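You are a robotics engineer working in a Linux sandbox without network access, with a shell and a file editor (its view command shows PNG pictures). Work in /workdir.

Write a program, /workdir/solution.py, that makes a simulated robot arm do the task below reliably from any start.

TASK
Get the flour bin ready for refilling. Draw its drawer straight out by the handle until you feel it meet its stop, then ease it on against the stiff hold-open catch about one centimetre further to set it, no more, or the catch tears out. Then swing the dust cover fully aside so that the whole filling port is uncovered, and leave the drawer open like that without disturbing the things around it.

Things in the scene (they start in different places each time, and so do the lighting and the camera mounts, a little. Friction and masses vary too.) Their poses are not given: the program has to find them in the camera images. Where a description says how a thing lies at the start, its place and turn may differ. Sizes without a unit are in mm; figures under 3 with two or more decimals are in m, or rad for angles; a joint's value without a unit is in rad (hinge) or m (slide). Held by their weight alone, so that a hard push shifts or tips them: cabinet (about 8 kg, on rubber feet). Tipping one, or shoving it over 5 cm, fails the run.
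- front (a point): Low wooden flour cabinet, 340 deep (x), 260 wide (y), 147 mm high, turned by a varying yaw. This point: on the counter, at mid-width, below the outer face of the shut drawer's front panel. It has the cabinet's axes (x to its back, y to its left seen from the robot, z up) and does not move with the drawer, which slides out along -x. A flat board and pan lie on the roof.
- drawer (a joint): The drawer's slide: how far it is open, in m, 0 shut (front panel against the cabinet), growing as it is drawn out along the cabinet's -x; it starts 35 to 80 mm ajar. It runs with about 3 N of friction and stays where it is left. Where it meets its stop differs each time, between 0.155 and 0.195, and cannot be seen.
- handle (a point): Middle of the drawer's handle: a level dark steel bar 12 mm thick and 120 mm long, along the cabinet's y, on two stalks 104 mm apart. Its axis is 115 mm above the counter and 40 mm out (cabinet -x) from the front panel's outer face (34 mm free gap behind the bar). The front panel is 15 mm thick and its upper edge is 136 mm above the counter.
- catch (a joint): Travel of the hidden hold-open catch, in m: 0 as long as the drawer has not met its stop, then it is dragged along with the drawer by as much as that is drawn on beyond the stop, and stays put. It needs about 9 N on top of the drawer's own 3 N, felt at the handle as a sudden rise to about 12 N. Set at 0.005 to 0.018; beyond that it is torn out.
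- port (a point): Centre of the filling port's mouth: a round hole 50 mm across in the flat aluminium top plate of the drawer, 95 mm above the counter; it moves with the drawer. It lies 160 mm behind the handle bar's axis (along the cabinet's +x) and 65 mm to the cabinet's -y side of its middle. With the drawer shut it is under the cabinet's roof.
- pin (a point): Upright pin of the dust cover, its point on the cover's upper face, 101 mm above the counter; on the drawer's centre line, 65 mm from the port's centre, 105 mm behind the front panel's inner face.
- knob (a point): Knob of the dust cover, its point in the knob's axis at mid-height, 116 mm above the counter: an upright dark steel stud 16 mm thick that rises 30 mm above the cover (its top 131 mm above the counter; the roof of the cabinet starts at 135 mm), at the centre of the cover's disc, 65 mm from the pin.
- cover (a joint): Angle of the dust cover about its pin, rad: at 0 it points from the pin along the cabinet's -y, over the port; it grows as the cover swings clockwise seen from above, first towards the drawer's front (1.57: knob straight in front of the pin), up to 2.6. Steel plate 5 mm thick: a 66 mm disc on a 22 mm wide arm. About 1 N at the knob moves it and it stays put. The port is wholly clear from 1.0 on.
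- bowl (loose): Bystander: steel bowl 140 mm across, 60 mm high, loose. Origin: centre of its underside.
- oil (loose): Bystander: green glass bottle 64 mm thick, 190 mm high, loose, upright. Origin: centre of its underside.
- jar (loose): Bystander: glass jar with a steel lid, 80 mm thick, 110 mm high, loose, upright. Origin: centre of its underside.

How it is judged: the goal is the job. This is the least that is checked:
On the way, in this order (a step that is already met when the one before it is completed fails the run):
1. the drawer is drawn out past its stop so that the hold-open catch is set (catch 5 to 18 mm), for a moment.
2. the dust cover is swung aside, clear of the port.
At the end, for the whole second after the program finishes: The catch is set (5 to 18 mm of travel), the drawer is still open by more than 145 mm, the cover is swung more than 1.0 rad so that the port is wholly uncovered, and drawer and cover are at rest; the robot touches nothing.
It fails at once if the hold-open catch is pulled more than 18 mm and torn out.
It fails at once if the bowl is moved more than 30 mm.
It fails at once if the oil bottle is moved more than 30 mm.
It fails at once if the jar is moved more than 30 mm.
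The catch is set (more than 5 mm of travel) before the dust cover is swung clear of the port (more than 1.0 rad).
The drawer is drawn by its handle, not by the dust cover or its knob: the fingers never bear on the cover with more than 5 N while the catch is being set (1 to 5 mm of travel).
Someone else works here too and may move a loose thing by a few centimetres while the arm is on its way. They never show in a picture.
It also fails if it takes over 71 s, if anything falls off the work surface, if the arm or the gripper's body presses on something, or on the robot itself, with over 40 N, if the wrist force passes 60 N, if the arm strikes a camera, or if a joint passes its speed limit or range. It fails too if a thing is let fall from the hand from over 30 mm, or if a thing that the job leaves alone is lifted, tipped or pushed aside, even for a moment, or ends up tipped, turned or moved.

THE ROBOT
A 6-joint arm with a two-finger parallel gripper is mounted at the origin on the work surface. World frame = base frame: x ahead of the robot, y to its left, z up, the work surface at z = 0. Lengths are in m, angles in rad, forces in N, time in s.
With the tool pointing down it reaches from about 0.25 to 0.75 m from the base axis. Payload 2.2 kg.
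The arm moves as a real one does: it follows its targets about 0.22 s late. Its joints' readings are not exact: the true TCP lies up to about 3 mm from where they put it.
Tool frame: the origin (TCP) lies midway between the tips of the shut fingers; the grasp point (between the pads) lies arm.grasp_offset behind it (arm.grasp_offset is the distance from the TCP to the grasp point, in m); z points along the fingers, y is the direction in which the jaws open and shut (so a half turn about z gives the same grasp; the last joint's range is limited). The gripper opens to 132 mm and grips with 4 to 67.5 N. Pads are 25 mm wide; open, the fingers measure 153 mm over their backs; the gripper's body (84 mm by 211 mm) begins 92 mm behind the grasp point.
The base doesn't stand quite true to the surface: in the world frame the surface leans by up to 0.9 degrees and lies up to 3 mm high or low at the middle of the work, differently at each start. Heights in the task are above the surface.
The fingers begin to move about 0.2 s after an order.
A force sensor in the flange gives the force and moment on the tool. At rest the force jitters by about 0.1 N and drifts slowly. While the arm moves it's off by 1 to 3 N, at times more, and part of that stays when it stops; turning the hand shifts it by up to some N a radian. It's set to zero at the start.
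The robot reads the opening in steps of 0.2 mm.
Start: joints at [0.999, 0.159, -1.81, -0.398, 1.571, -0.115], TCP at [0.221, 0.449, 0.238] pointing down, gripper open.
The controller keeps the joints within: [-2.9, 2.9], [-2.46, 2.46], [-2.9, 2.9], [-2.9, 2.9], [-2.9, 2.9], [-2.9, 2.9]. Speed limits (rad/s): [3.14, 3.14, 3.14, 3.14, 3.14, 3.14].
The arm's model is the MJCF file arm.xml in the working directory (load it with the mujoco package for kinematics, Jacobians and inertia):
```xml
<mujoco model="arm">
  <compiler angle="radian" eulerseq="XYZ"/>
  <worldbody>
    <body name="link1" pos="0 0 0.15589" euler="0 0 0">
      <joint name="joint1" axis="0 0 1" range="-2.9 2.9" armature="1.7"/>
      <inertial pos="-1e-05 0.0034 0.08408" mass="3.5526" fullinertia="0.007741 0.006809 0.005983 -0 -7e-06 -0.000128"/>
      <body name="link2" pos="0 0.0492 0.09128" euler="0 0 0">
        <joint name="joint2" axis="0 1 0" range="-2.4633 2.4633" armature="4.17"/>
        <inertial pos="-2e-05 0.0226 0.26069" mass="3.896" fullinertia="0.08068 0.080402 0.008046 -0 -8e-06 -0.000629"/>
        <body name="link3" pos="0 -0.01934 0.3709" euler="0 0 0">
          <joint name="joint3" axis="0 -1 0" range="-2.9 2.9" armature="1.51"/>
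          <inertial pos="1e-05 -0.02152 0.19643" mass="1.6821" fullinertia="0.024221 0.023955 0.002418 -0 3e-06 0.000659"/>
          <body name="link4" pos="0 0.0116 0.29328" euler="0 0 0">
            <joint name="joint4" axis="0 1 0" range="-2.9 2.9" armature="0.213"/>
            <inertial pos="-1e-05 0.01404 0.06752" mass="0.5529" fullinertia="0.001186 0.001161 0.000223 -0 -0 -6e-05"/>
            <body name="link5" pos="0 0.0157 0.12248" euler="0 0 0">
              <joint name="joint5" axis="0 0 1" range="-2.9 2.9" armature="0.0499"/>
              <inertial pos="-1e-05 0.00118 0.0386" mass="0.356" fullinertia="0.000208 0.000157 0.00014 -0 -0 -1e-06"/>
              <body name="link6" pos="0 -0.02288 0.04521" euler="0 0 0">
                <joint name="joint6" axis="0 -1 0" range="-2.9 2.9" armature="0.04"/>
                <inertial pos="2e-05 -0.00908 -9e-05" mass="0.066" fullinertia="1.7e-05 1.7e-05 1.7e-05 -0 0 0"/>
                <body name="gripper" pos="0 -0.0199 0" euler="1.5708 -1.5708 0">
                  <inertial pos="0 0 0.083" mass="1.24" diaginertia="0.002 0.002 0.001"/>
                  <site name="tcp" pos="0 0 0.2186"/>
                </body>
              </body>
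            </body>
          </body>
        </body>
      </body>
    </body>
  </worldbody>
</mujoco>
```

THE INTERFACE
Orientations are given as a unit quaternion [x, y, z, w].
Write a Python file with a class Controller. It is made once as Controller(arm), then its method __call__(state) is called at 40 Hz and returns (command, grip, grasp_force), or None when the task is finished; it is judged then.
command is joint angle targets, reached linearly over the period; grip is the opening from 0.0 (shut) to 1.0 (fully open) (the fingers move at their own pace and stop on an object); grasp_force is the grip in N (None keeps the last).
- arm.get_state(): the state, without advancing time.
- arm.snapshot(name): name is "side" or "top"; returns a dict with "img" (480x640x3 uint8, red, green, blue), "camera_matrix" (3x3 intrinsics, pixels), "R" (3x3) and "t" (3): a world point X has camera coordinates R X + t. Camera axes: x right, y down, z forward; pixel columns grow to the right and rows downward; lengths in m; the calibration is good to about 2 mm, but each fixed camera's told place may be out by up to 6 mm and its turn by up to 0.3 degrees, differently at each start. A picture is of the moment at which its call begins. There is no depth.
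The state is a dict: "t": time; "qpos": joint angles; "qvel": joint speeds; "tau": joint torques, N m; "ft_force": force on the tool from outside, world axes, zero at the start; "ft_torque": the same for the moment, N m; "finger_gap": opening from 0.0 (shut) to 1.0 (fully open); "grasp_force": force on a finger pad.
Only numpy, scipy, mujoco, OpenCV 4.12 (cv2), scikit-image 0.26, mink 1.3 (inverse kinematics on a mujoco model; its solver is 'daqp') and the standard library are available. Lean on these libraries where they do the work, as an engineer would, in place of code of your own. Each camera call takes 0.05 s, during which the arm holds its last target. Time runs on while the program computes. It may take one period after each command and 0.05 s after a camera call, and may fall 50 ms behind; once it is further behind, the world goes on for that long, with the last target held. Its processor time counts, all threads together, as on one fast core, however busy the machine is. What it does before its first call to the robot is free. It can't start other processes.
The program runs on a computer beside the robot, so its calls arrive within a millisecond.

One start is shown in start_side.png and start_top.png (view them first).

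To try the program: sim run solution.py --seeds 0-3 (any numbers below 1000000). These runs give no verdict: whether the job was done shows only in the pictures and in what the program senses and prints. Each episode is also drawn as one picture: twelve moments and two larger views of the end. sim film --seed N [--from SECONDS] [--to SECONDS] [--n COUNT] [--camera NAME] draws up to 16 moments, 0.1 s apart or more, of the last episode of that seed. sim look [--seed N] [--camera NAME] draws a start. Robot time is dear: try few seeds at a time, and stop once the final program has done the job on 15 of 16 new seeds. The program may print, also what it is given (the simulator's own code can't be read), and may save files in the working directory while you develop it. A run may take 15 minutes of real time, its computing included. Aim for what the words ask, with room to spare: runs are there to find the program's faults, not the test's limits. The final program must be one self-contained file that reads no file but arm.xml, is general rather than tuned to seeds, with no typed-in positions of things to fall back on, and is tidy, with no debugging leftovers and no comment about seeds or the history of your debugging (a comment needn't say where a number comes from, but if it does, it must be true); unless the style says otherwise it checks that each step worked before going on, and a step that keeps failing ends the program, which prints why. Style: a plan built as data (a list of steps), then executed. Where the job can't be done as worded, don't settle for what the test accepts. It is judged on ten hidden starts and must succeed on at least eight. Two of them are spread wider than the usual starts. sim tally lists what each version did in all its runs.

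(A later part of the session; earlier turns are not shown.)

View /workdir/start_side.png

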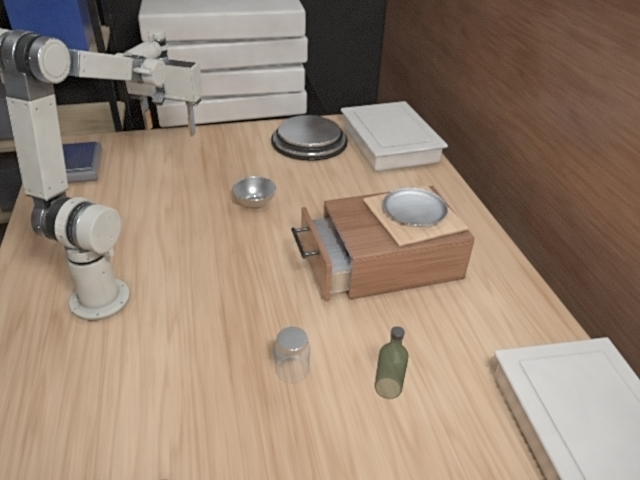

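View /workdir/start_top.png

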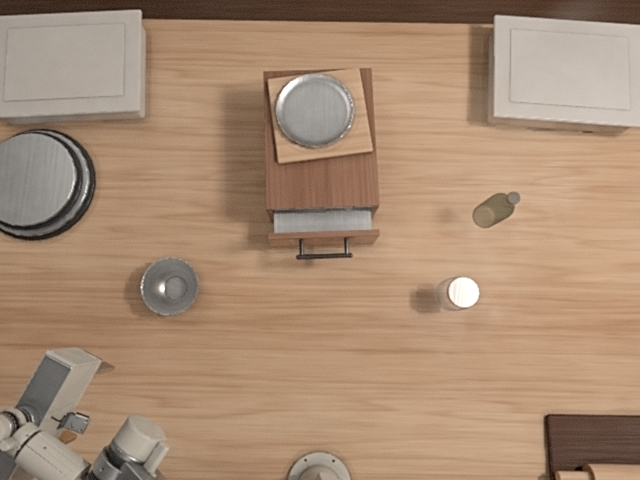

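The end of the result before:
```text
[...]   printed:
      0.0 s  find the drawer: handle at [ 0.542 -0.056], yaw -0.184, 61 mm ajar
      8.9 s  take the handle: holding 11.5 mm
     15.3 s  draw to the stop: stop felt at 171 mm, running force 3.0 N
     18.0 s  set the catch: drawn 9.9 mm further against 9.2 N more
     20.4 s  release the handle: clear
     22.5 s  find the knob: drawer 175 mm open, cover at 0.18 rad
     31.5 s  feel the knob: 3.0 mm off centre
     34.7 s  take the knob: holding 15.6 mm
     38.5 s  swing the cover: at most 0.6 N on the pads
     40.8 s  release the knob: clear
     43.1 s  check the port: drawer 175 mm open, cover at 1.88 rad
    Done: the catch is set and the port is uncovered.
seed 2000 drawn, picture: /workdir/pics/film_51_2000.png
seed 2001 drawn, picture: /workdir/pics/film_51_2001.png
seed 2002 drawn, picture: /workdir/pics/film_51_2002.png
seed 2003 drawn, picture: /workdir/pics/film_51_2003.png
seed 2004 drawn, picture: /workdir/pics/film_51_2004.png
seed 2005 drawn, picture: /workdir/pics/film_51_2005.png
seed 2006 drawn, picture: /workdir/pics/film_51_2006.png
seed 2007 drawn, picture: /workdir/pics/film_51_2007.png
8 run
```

```bash
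cd /workdir; sim run solution.py --seeds 2008-2015 | grep -v "release\|drawn, pic"; python3 - <<'E'
import cv2,glob,numpy as np
ims=[]
for s in range(2000,2016):
    im=cv2.imread(glob.glob(f'pics/film_*_{s}.png')[0])
    a=cv2.resize(im[:225,:300],(400,300)); b=cv2.resize(im[675:,600:],(400,300),interpolation=cv2.INTER_AREA); c=cv2.resize(im[675:,:600],(400,300),interpolation=cv2.INTER_AREA)
    cv2.putText(c,str(s),(320,20),0,.7,(0,0,255),2)
    ims.append(np.hstack([a[60:280,150:380],b[60:280,150:380],c[20:240,40:360]]))
cv2.imwrite('pics/ends.png',np.vstack([np.hstack(ims[i:i+2]) for i in range(0,16,2)]))
E
sim tally solution.py | tail -15
```

View /workdir/pics/film_51_2001.png

View /workdir/pics/film_51_2002.png

View /workdir/pics/ends.png

```text
seed 2008: ran (41.33 s, 0.18 s of it while the program computed)
  peaks (forces smoothed over 0.04 s; joint_speed as a share of its limit): {'wrist_N': 13.59, 'joint_speed': 0.52}
  printed:
      0.0 s  find the drawer: handle at [0.5   0.182], yaw -0.321, 69 mm ajar
      8.1 s  take the handle: holding 11.5 mm
     13.6 s  draw to the stop: stop felt at 166 mm, running force 3.1 N
     16.4 s  set the catch: drawn 9.9 mm further against 8.9 N more
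     20.2 s  find the knob: drawer 174 mm open, cover at 0.14 rad
     28.3 s  feel the knob: -2.0 mm off centre
     31.5 s  take the knob: holding 15.6 mm
     35.4 s  swing the cover: at most 0.6 N on the pads
     39.9 s  check the port: drawer 174 mm open, cover at 1.78 rad
    Done: the catch is set and the port is uncovered.
seed 2009: ran (43.79 s, 0.14 s of it while the program computed)
  peaks (forces smoothed over 0.04 s; joint_speed as a share of its limit): {'wrist_N': 13.54, 'joint_speed': 0.62}
  printed:
      0.0 s  find the drawer: handle at [0.495 0.016], yaw 0.096, 43 mm ajar
      8.5 s  take the handle: holding 11.5 mm
     15.4 s  draw to the stop: stop felt at 172 mm, running force 3.1 N
     18.1 s  set the catch: drawn 9.9 mm further against 8.9 N more
     22.5 s  find the knob: drawer 178 mm open, cover at 0.22 rad
     31.0 s  feel the knob: 5.5 mm off centre
     34.3 s  take the knob: holding 15.8 mm
     38.0 s  swing the cover: at most 0.5 N on the pads
     42.3 s  check the port: drawer 178 mm open, cover at 1.88 rad
    Done: the catch is set and the port is uncovered.
seed 2010: ran (44.81 s, 0.16 s of it while the program computed)
  peaks (forces smoothed over 0.04 s; joint_speed as a share of its limit): {'wrist_N': 17.25, 'joint_speed': 0.54}
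  printed:
      0.0 s  find the drawer: handle at [0.565 0.049], yaw -0.028, 55 mm ajar
      8.6 s  take the handle: holding 11.5 mm
     16.3 s  draw to the stop: stop felt at 184 mm, running force 3.3 N
     19.0 s  set the catch: drawn 9.9 mm further against 9.1 N more
     23.3 s  find the knob: drawer 195 mm open, cover at 0.16 rad
     31.9 s  feel the knob: 4.7 mm off centre
     35.2 s  take the knob: holding 15.6 mm
     39.0 s  swing the cover: at most 0.7 N on the pads
     43.3 s  check the port: drawer 195 mm open, cover at 1.80 rad
    Done: the catch is set and the port is uncovered.
seed 2011: ran (45.18 s, 0.18 s of it while the program computed)
  peaks (forces smoothed over 0.04 s; joint_speed as a share of its limit): {'wrist_N': 14.52, 'joint_speed': 0.52}
  printed:
      0.0 s  find the drawer: handle at [ 0.513 -0.01 ], yaw -0.446, 51 mm ajar
      8.7 s  take the handle: holding 11.5 mm
     16.4 s  draw to the stop: stop felt at 182 mm, running force 3.4 N
     19.2 s  set the catch: drawn 9.9 mm further against 8.9 N more
     23.4 s  find the knob: drawer 190 mm open, cover at 0.16 rad
     32.0 s  feel the knob: 0.2 mm off centre
     35.2 s  take the knob: holding 15.6 mm
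     39.1 s  swing the cover: at most 0.6 N on the pads
     43.7 s  check the port: drawer 190 mm open, cover at 1.90 rad
    Done: the catch is set and the port is uncovered.
seed 2012: ran (46.8 s, 0.2 s of it while the program computed)
  peaks (forces smoothed over 0.04 s; joint_speed as a share of its limit): {'wrist_N': 15.61, 'joint_speed': 0.64}
  printed:
      0.0 s  find the drawer: handle at [ 0.449 -0.152], yaw -0.055, 70 mm ajar
      9.1 s  take the handle: holding 11.5 mm
     16.8 s  draw to the stop: stop felt at 188 mm, running force 3.2 N
     19.5 s  set the catch: drawn 9.9 mm further against 9.1 N more
     24.4 s  find the knob: drawer 198 mm open, cover at 0.12 rad
     33.5 s  feel the knob: 1.9 mm off centre
     36.6 s  take the knob: holding 15.8 mm
     40.6 s  swing the cover: at most 0.6 N on the pads
     45.3 s  check the port: drawer 198 mm open, cover at 1.82 rad
    Done: the catch is set and the port is uncovered.
seed 2013: ran (46.59 s, 0.22 s of it while the program computed)
  peaks (forces smoothed over 0.04 s; joint_speed as a share of its limit): {'wrist_N': 13.38, 'joint_speed': 0.54}
  printed:
      0.0 s  find the drawer: handle at [ 0.534 -0.071], yaw -0.106, 58 mm ajar
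      9.0 s  take the handle: holding 11.5 mm
     17.3 s  draw to the stop: stop felt at 190 mm, running force 3.3 N
     20.0 s  set the catch: drawn 9.9 mm further against 8.9 N more
     24.6 s  find the knob: drawer 196 mm open, cover at 0.20 rad
     33.5 s  feel the knob: 3.9 mm off centre
     36.7 s  take the knob: holding 15.8 mm
     40.5 s  swing the cover: at most 0.6 N on the pads
     45.1 s  check the port: drawer 196 mm open, cover at 1.88 rad
    Done: the catch is set and the port is uncovered.
seed 2014: ran (44.3 s, 0.15 s of it while the program computed)
  peaks (forces smoothed over 0.04 s; joint_speed as a share of its limit): {'wrist_N': 16.77, 'joint_speed': 0.62}
  printed:
      0.0 s  find the drawer: handle at [0.531 0.042], yaw 0.186, 80 mm ajar
      8.5 s  take the handle: holding 11.5 mm
     15.8 s  draw to the stop: stop felt at 187 mm, running force 3.1 N
     18.6 s  set the catch: drawn 9.9 mm further against 9.1 N more
     22.9 s  find the knob: drawer 197 mm open, cover at 0.20 rad
     31.6 s  feel the knob: -0.8 mm off centre
     34.7 s  take the knob: holding 15.6 mm
     38.5 s  swing the cover: at most 0.6 N on the pads
     42.8 s  check the port: drawer 197 mm open, cover at 1.84 rad
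    Done: the catch is set and the port is uncovered.
seed 2015: ran (44.45 s, 0.25 s of it while the program computed)
  peaks (forces smoothed over 0.04 s; joint_speed as a share of its limit): {'wrist_N': 13.46, 'joint_speed': 0.6}
  printed:
      0.0 s  find the drawer: handle at [ 0.575 -0.012], yaw 0.169, 38 mm ajar
      8.8 s  take the handle: holding 11.5 mm
     15.2 s  draw to the stop: stop felt at 165 mm, running force 3.1 N
     17.9 s  set the catch: drawn 9.9 mm further against 9.0 N more
     22.5 s  find the knob: drawer 169 mm open, cover at 0.14 rad
     31.4 s  feel the knob: 0.8 mm off centre
     34.6 s  take the knob: holding 15.6 mm
     38.5 s  swing the cover: at most 0.7 N on the pads
     43.0 s  check the port: drawer 169 mm open, cover at 1.92 rad
    Done: the catch is set and the port is uncovered.
8 run
version 1, cap.py: 12 runs, on seeds 0-11; peak wrist force 0 N, highest fall 0 mm, largest shift of a thing to be left alone 0 mm
version 2, dev.py: 2 runs, on seeds 0-1; peak wrist force 16 N, highest fall 0 mm, largest shift of a thing to be left alone 0 mm
version 3, dev.py: 2 runs, on seeds 2-3; peak wrist force 17 N, highest fall 0 mm, largest shift of a thing to be left alone 0 mm
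version 4, dev.py: 3 runs, on seeds 4-6; peak wrist force 15 N, highest fall 0 mm, largest shift of a thing to be left alone 0 mm
version 5, cap.py: 20 runs, on seeds 100-119; peak wrist force 0 N, highest fall 0 mm, largest shift of a thing to be left alone 0 mm
version 6, devA.py: 1 runs, on seeds 7; peak wrist force 17 N, highest fall 0 mm, largest shift of a thing to be left alone 0 mm
version 7, devB.py: 1 runs, on seeds 8; peak wrist force 14 N, highest fall 0 mm, largest shift of a thing to be left alone 0 mm
version 8, devA.py: 1 runs, on seeds 7; peak wrist force 16 N, highest fall 0 mm, largest shift of a thing to be left alone 0 mm
version 9, devB.py: 1 runs, on seeds 8; peak wrist force 14 N, highest fall 0 mm, largest shift of a thing to be left alone 0 mm
version 10, solution.py as it stands: 16 runs, on seeds 2000-2015; peak wrist force 17 N, highest fall 0 mm, largest shift of a thing to be left alone 0 mm
```

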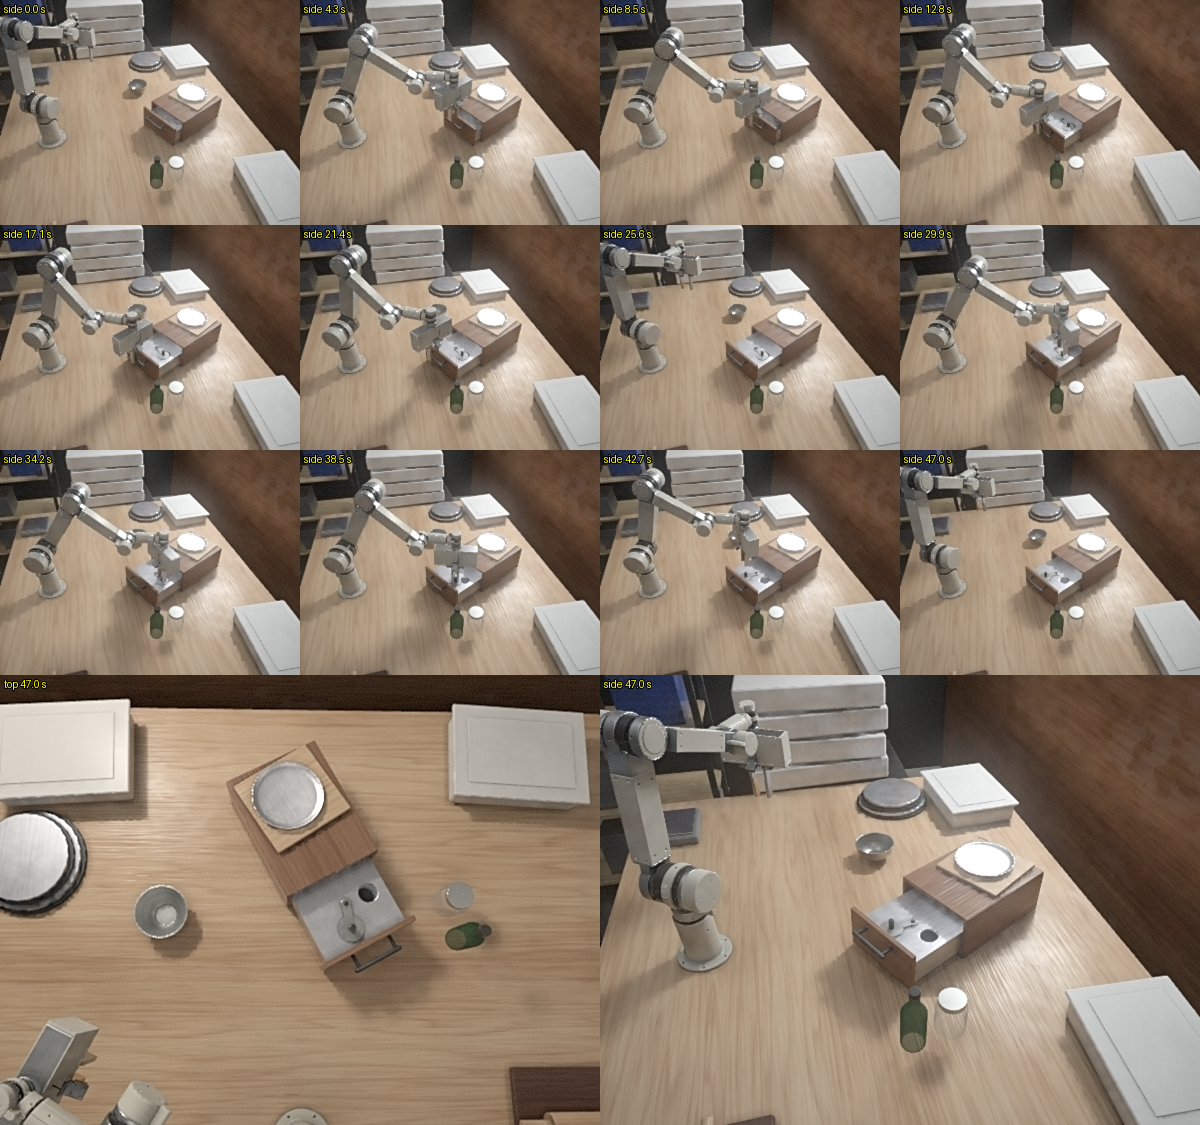

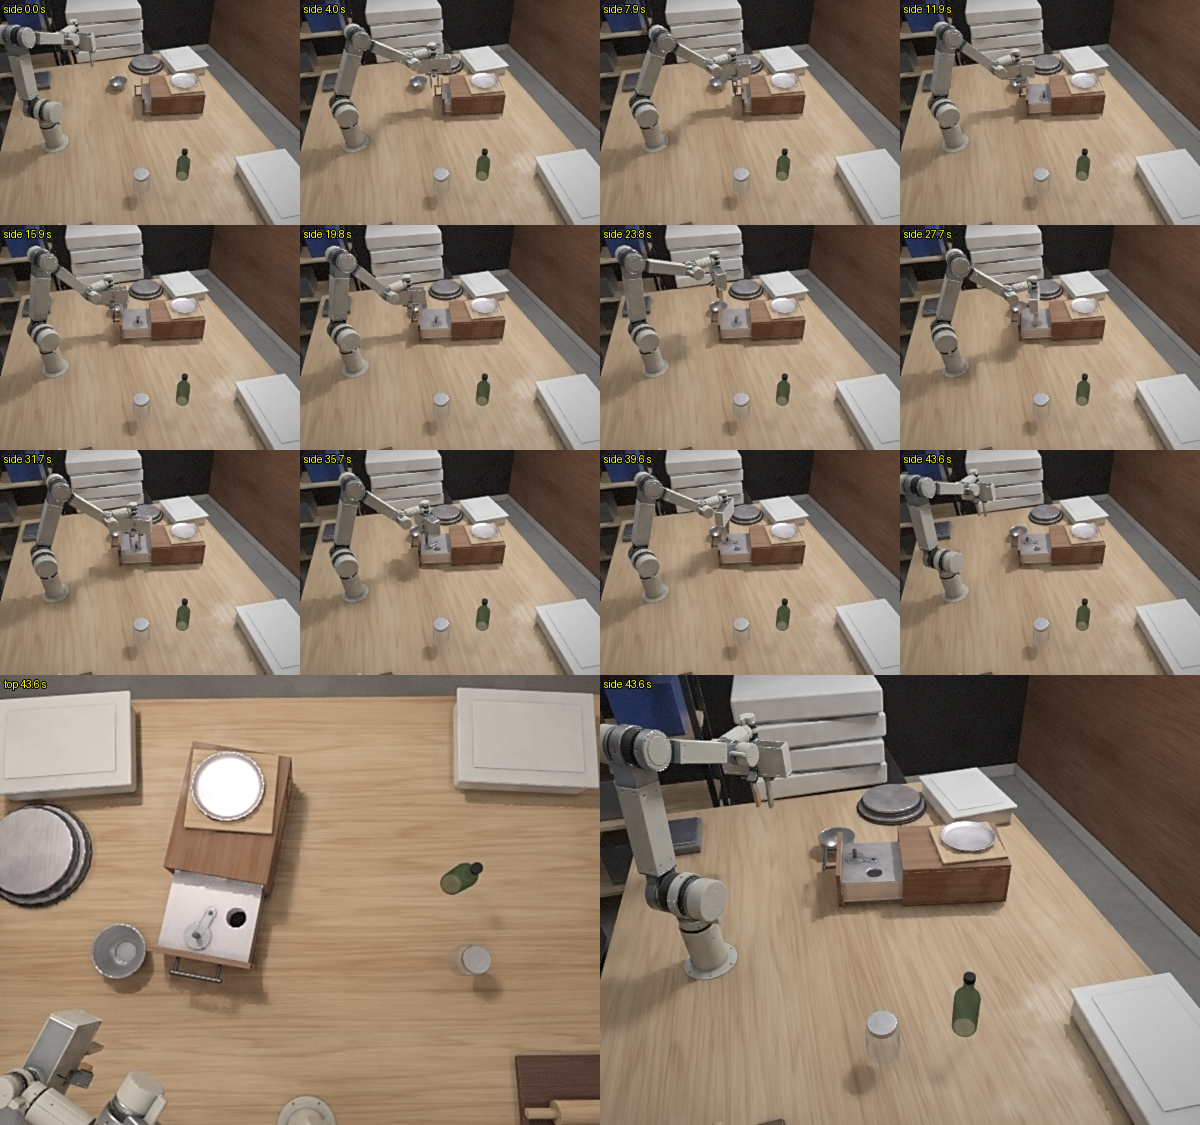

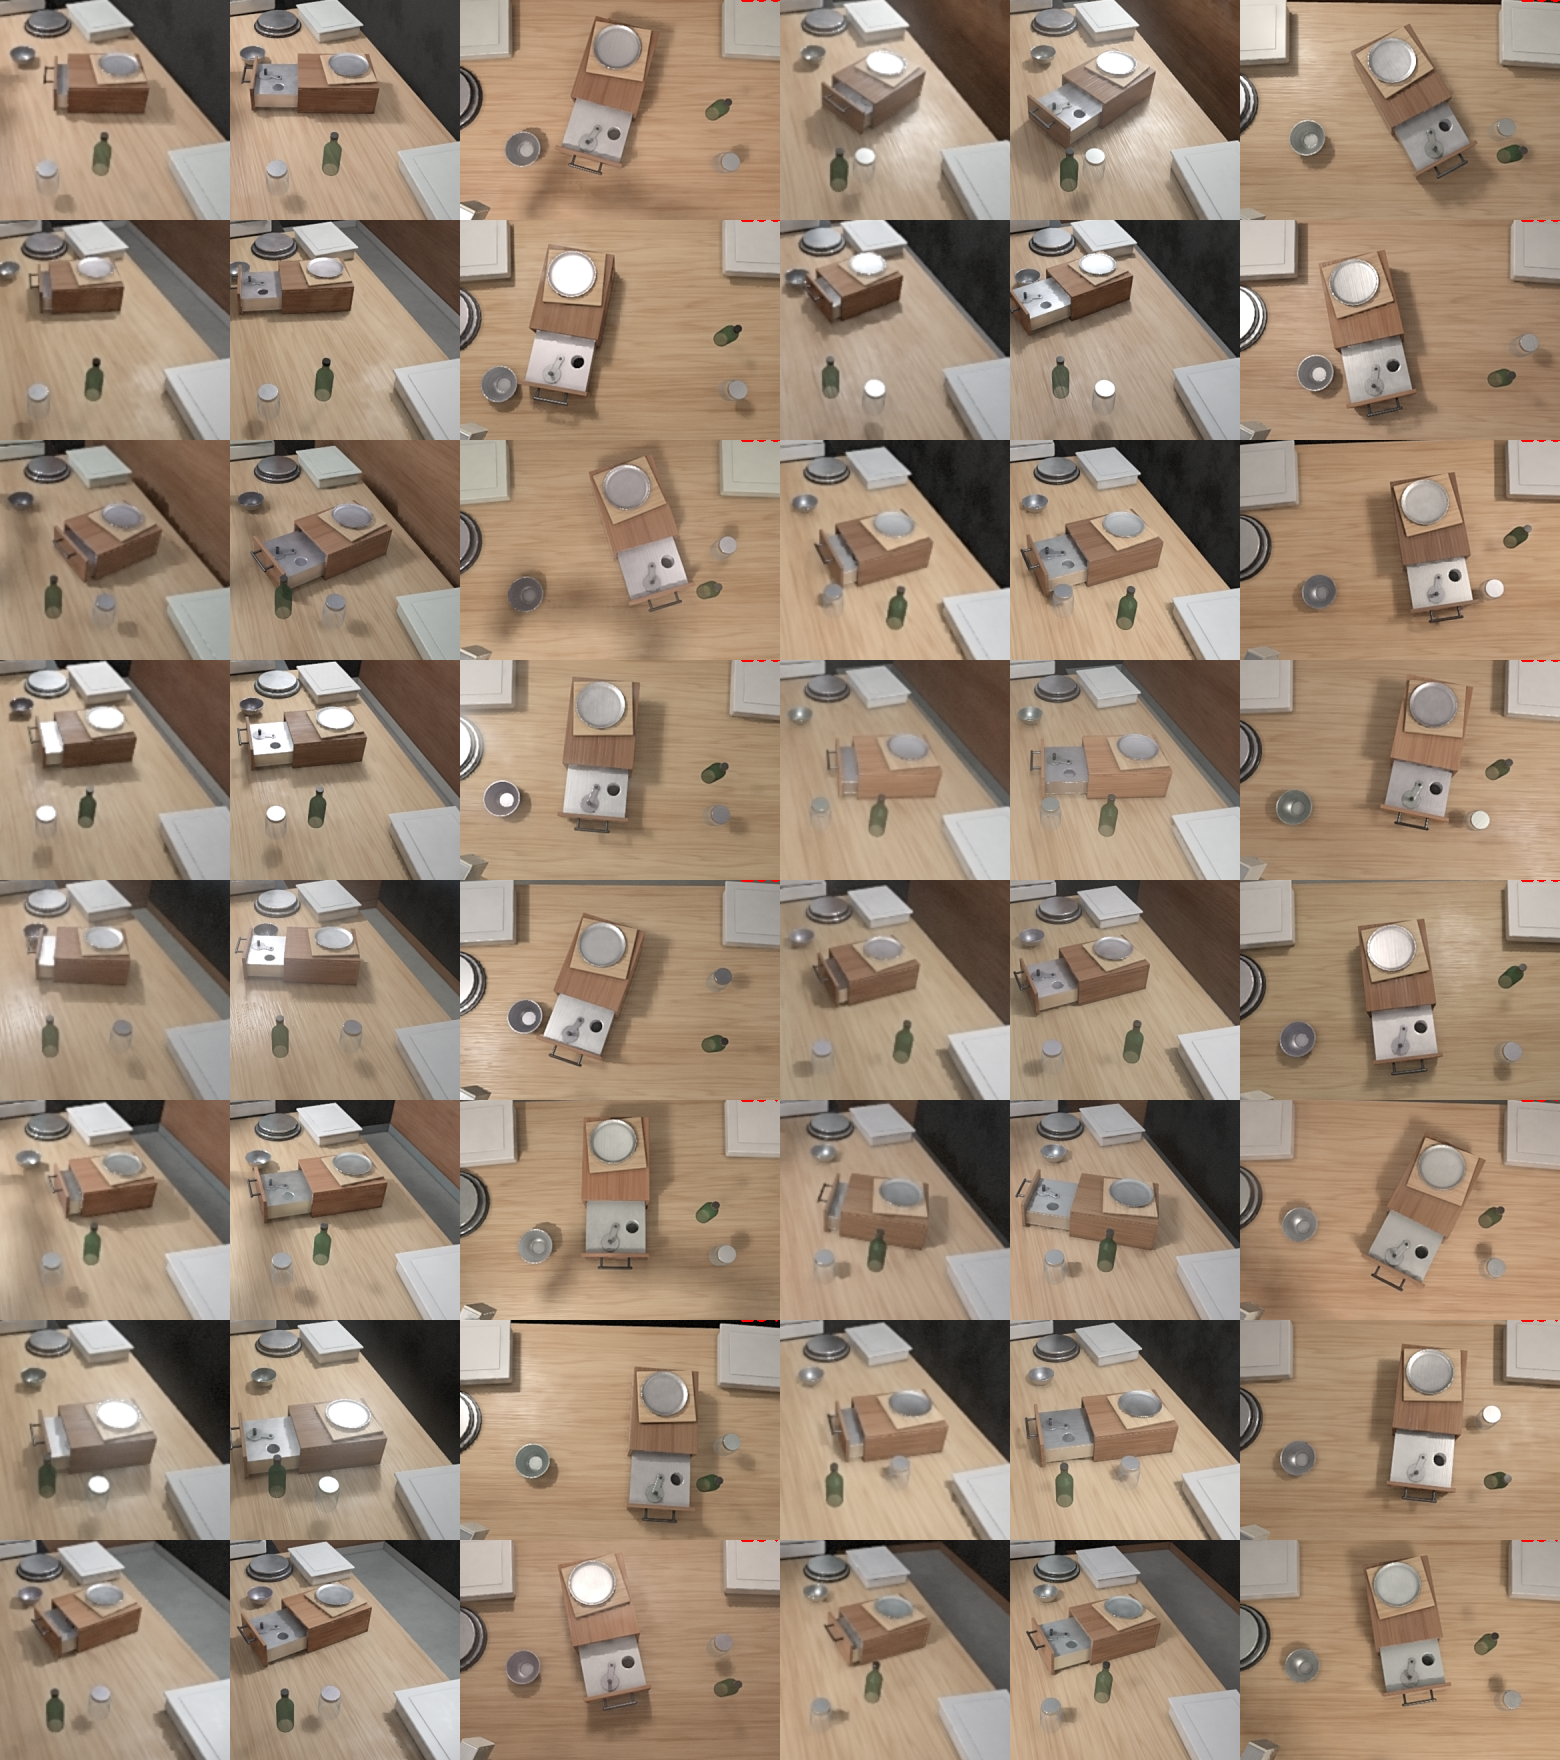

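```bash
cd /workdir; rm -rf cap.py dev*.py probe.py pl.py tile.py tk.py tv*.py vis.py data __pycache__; ls; sim tally | tail -1
```

```text
arm.xml
pics
solution.py
start_side.png
start_top.png
version 10, solution.py as it stands: 16 runs, on seeds 2000-2015; peak wrist force 17 N, highest fall 0 mm, largest shift of a thing to be left alone 0 mm
```

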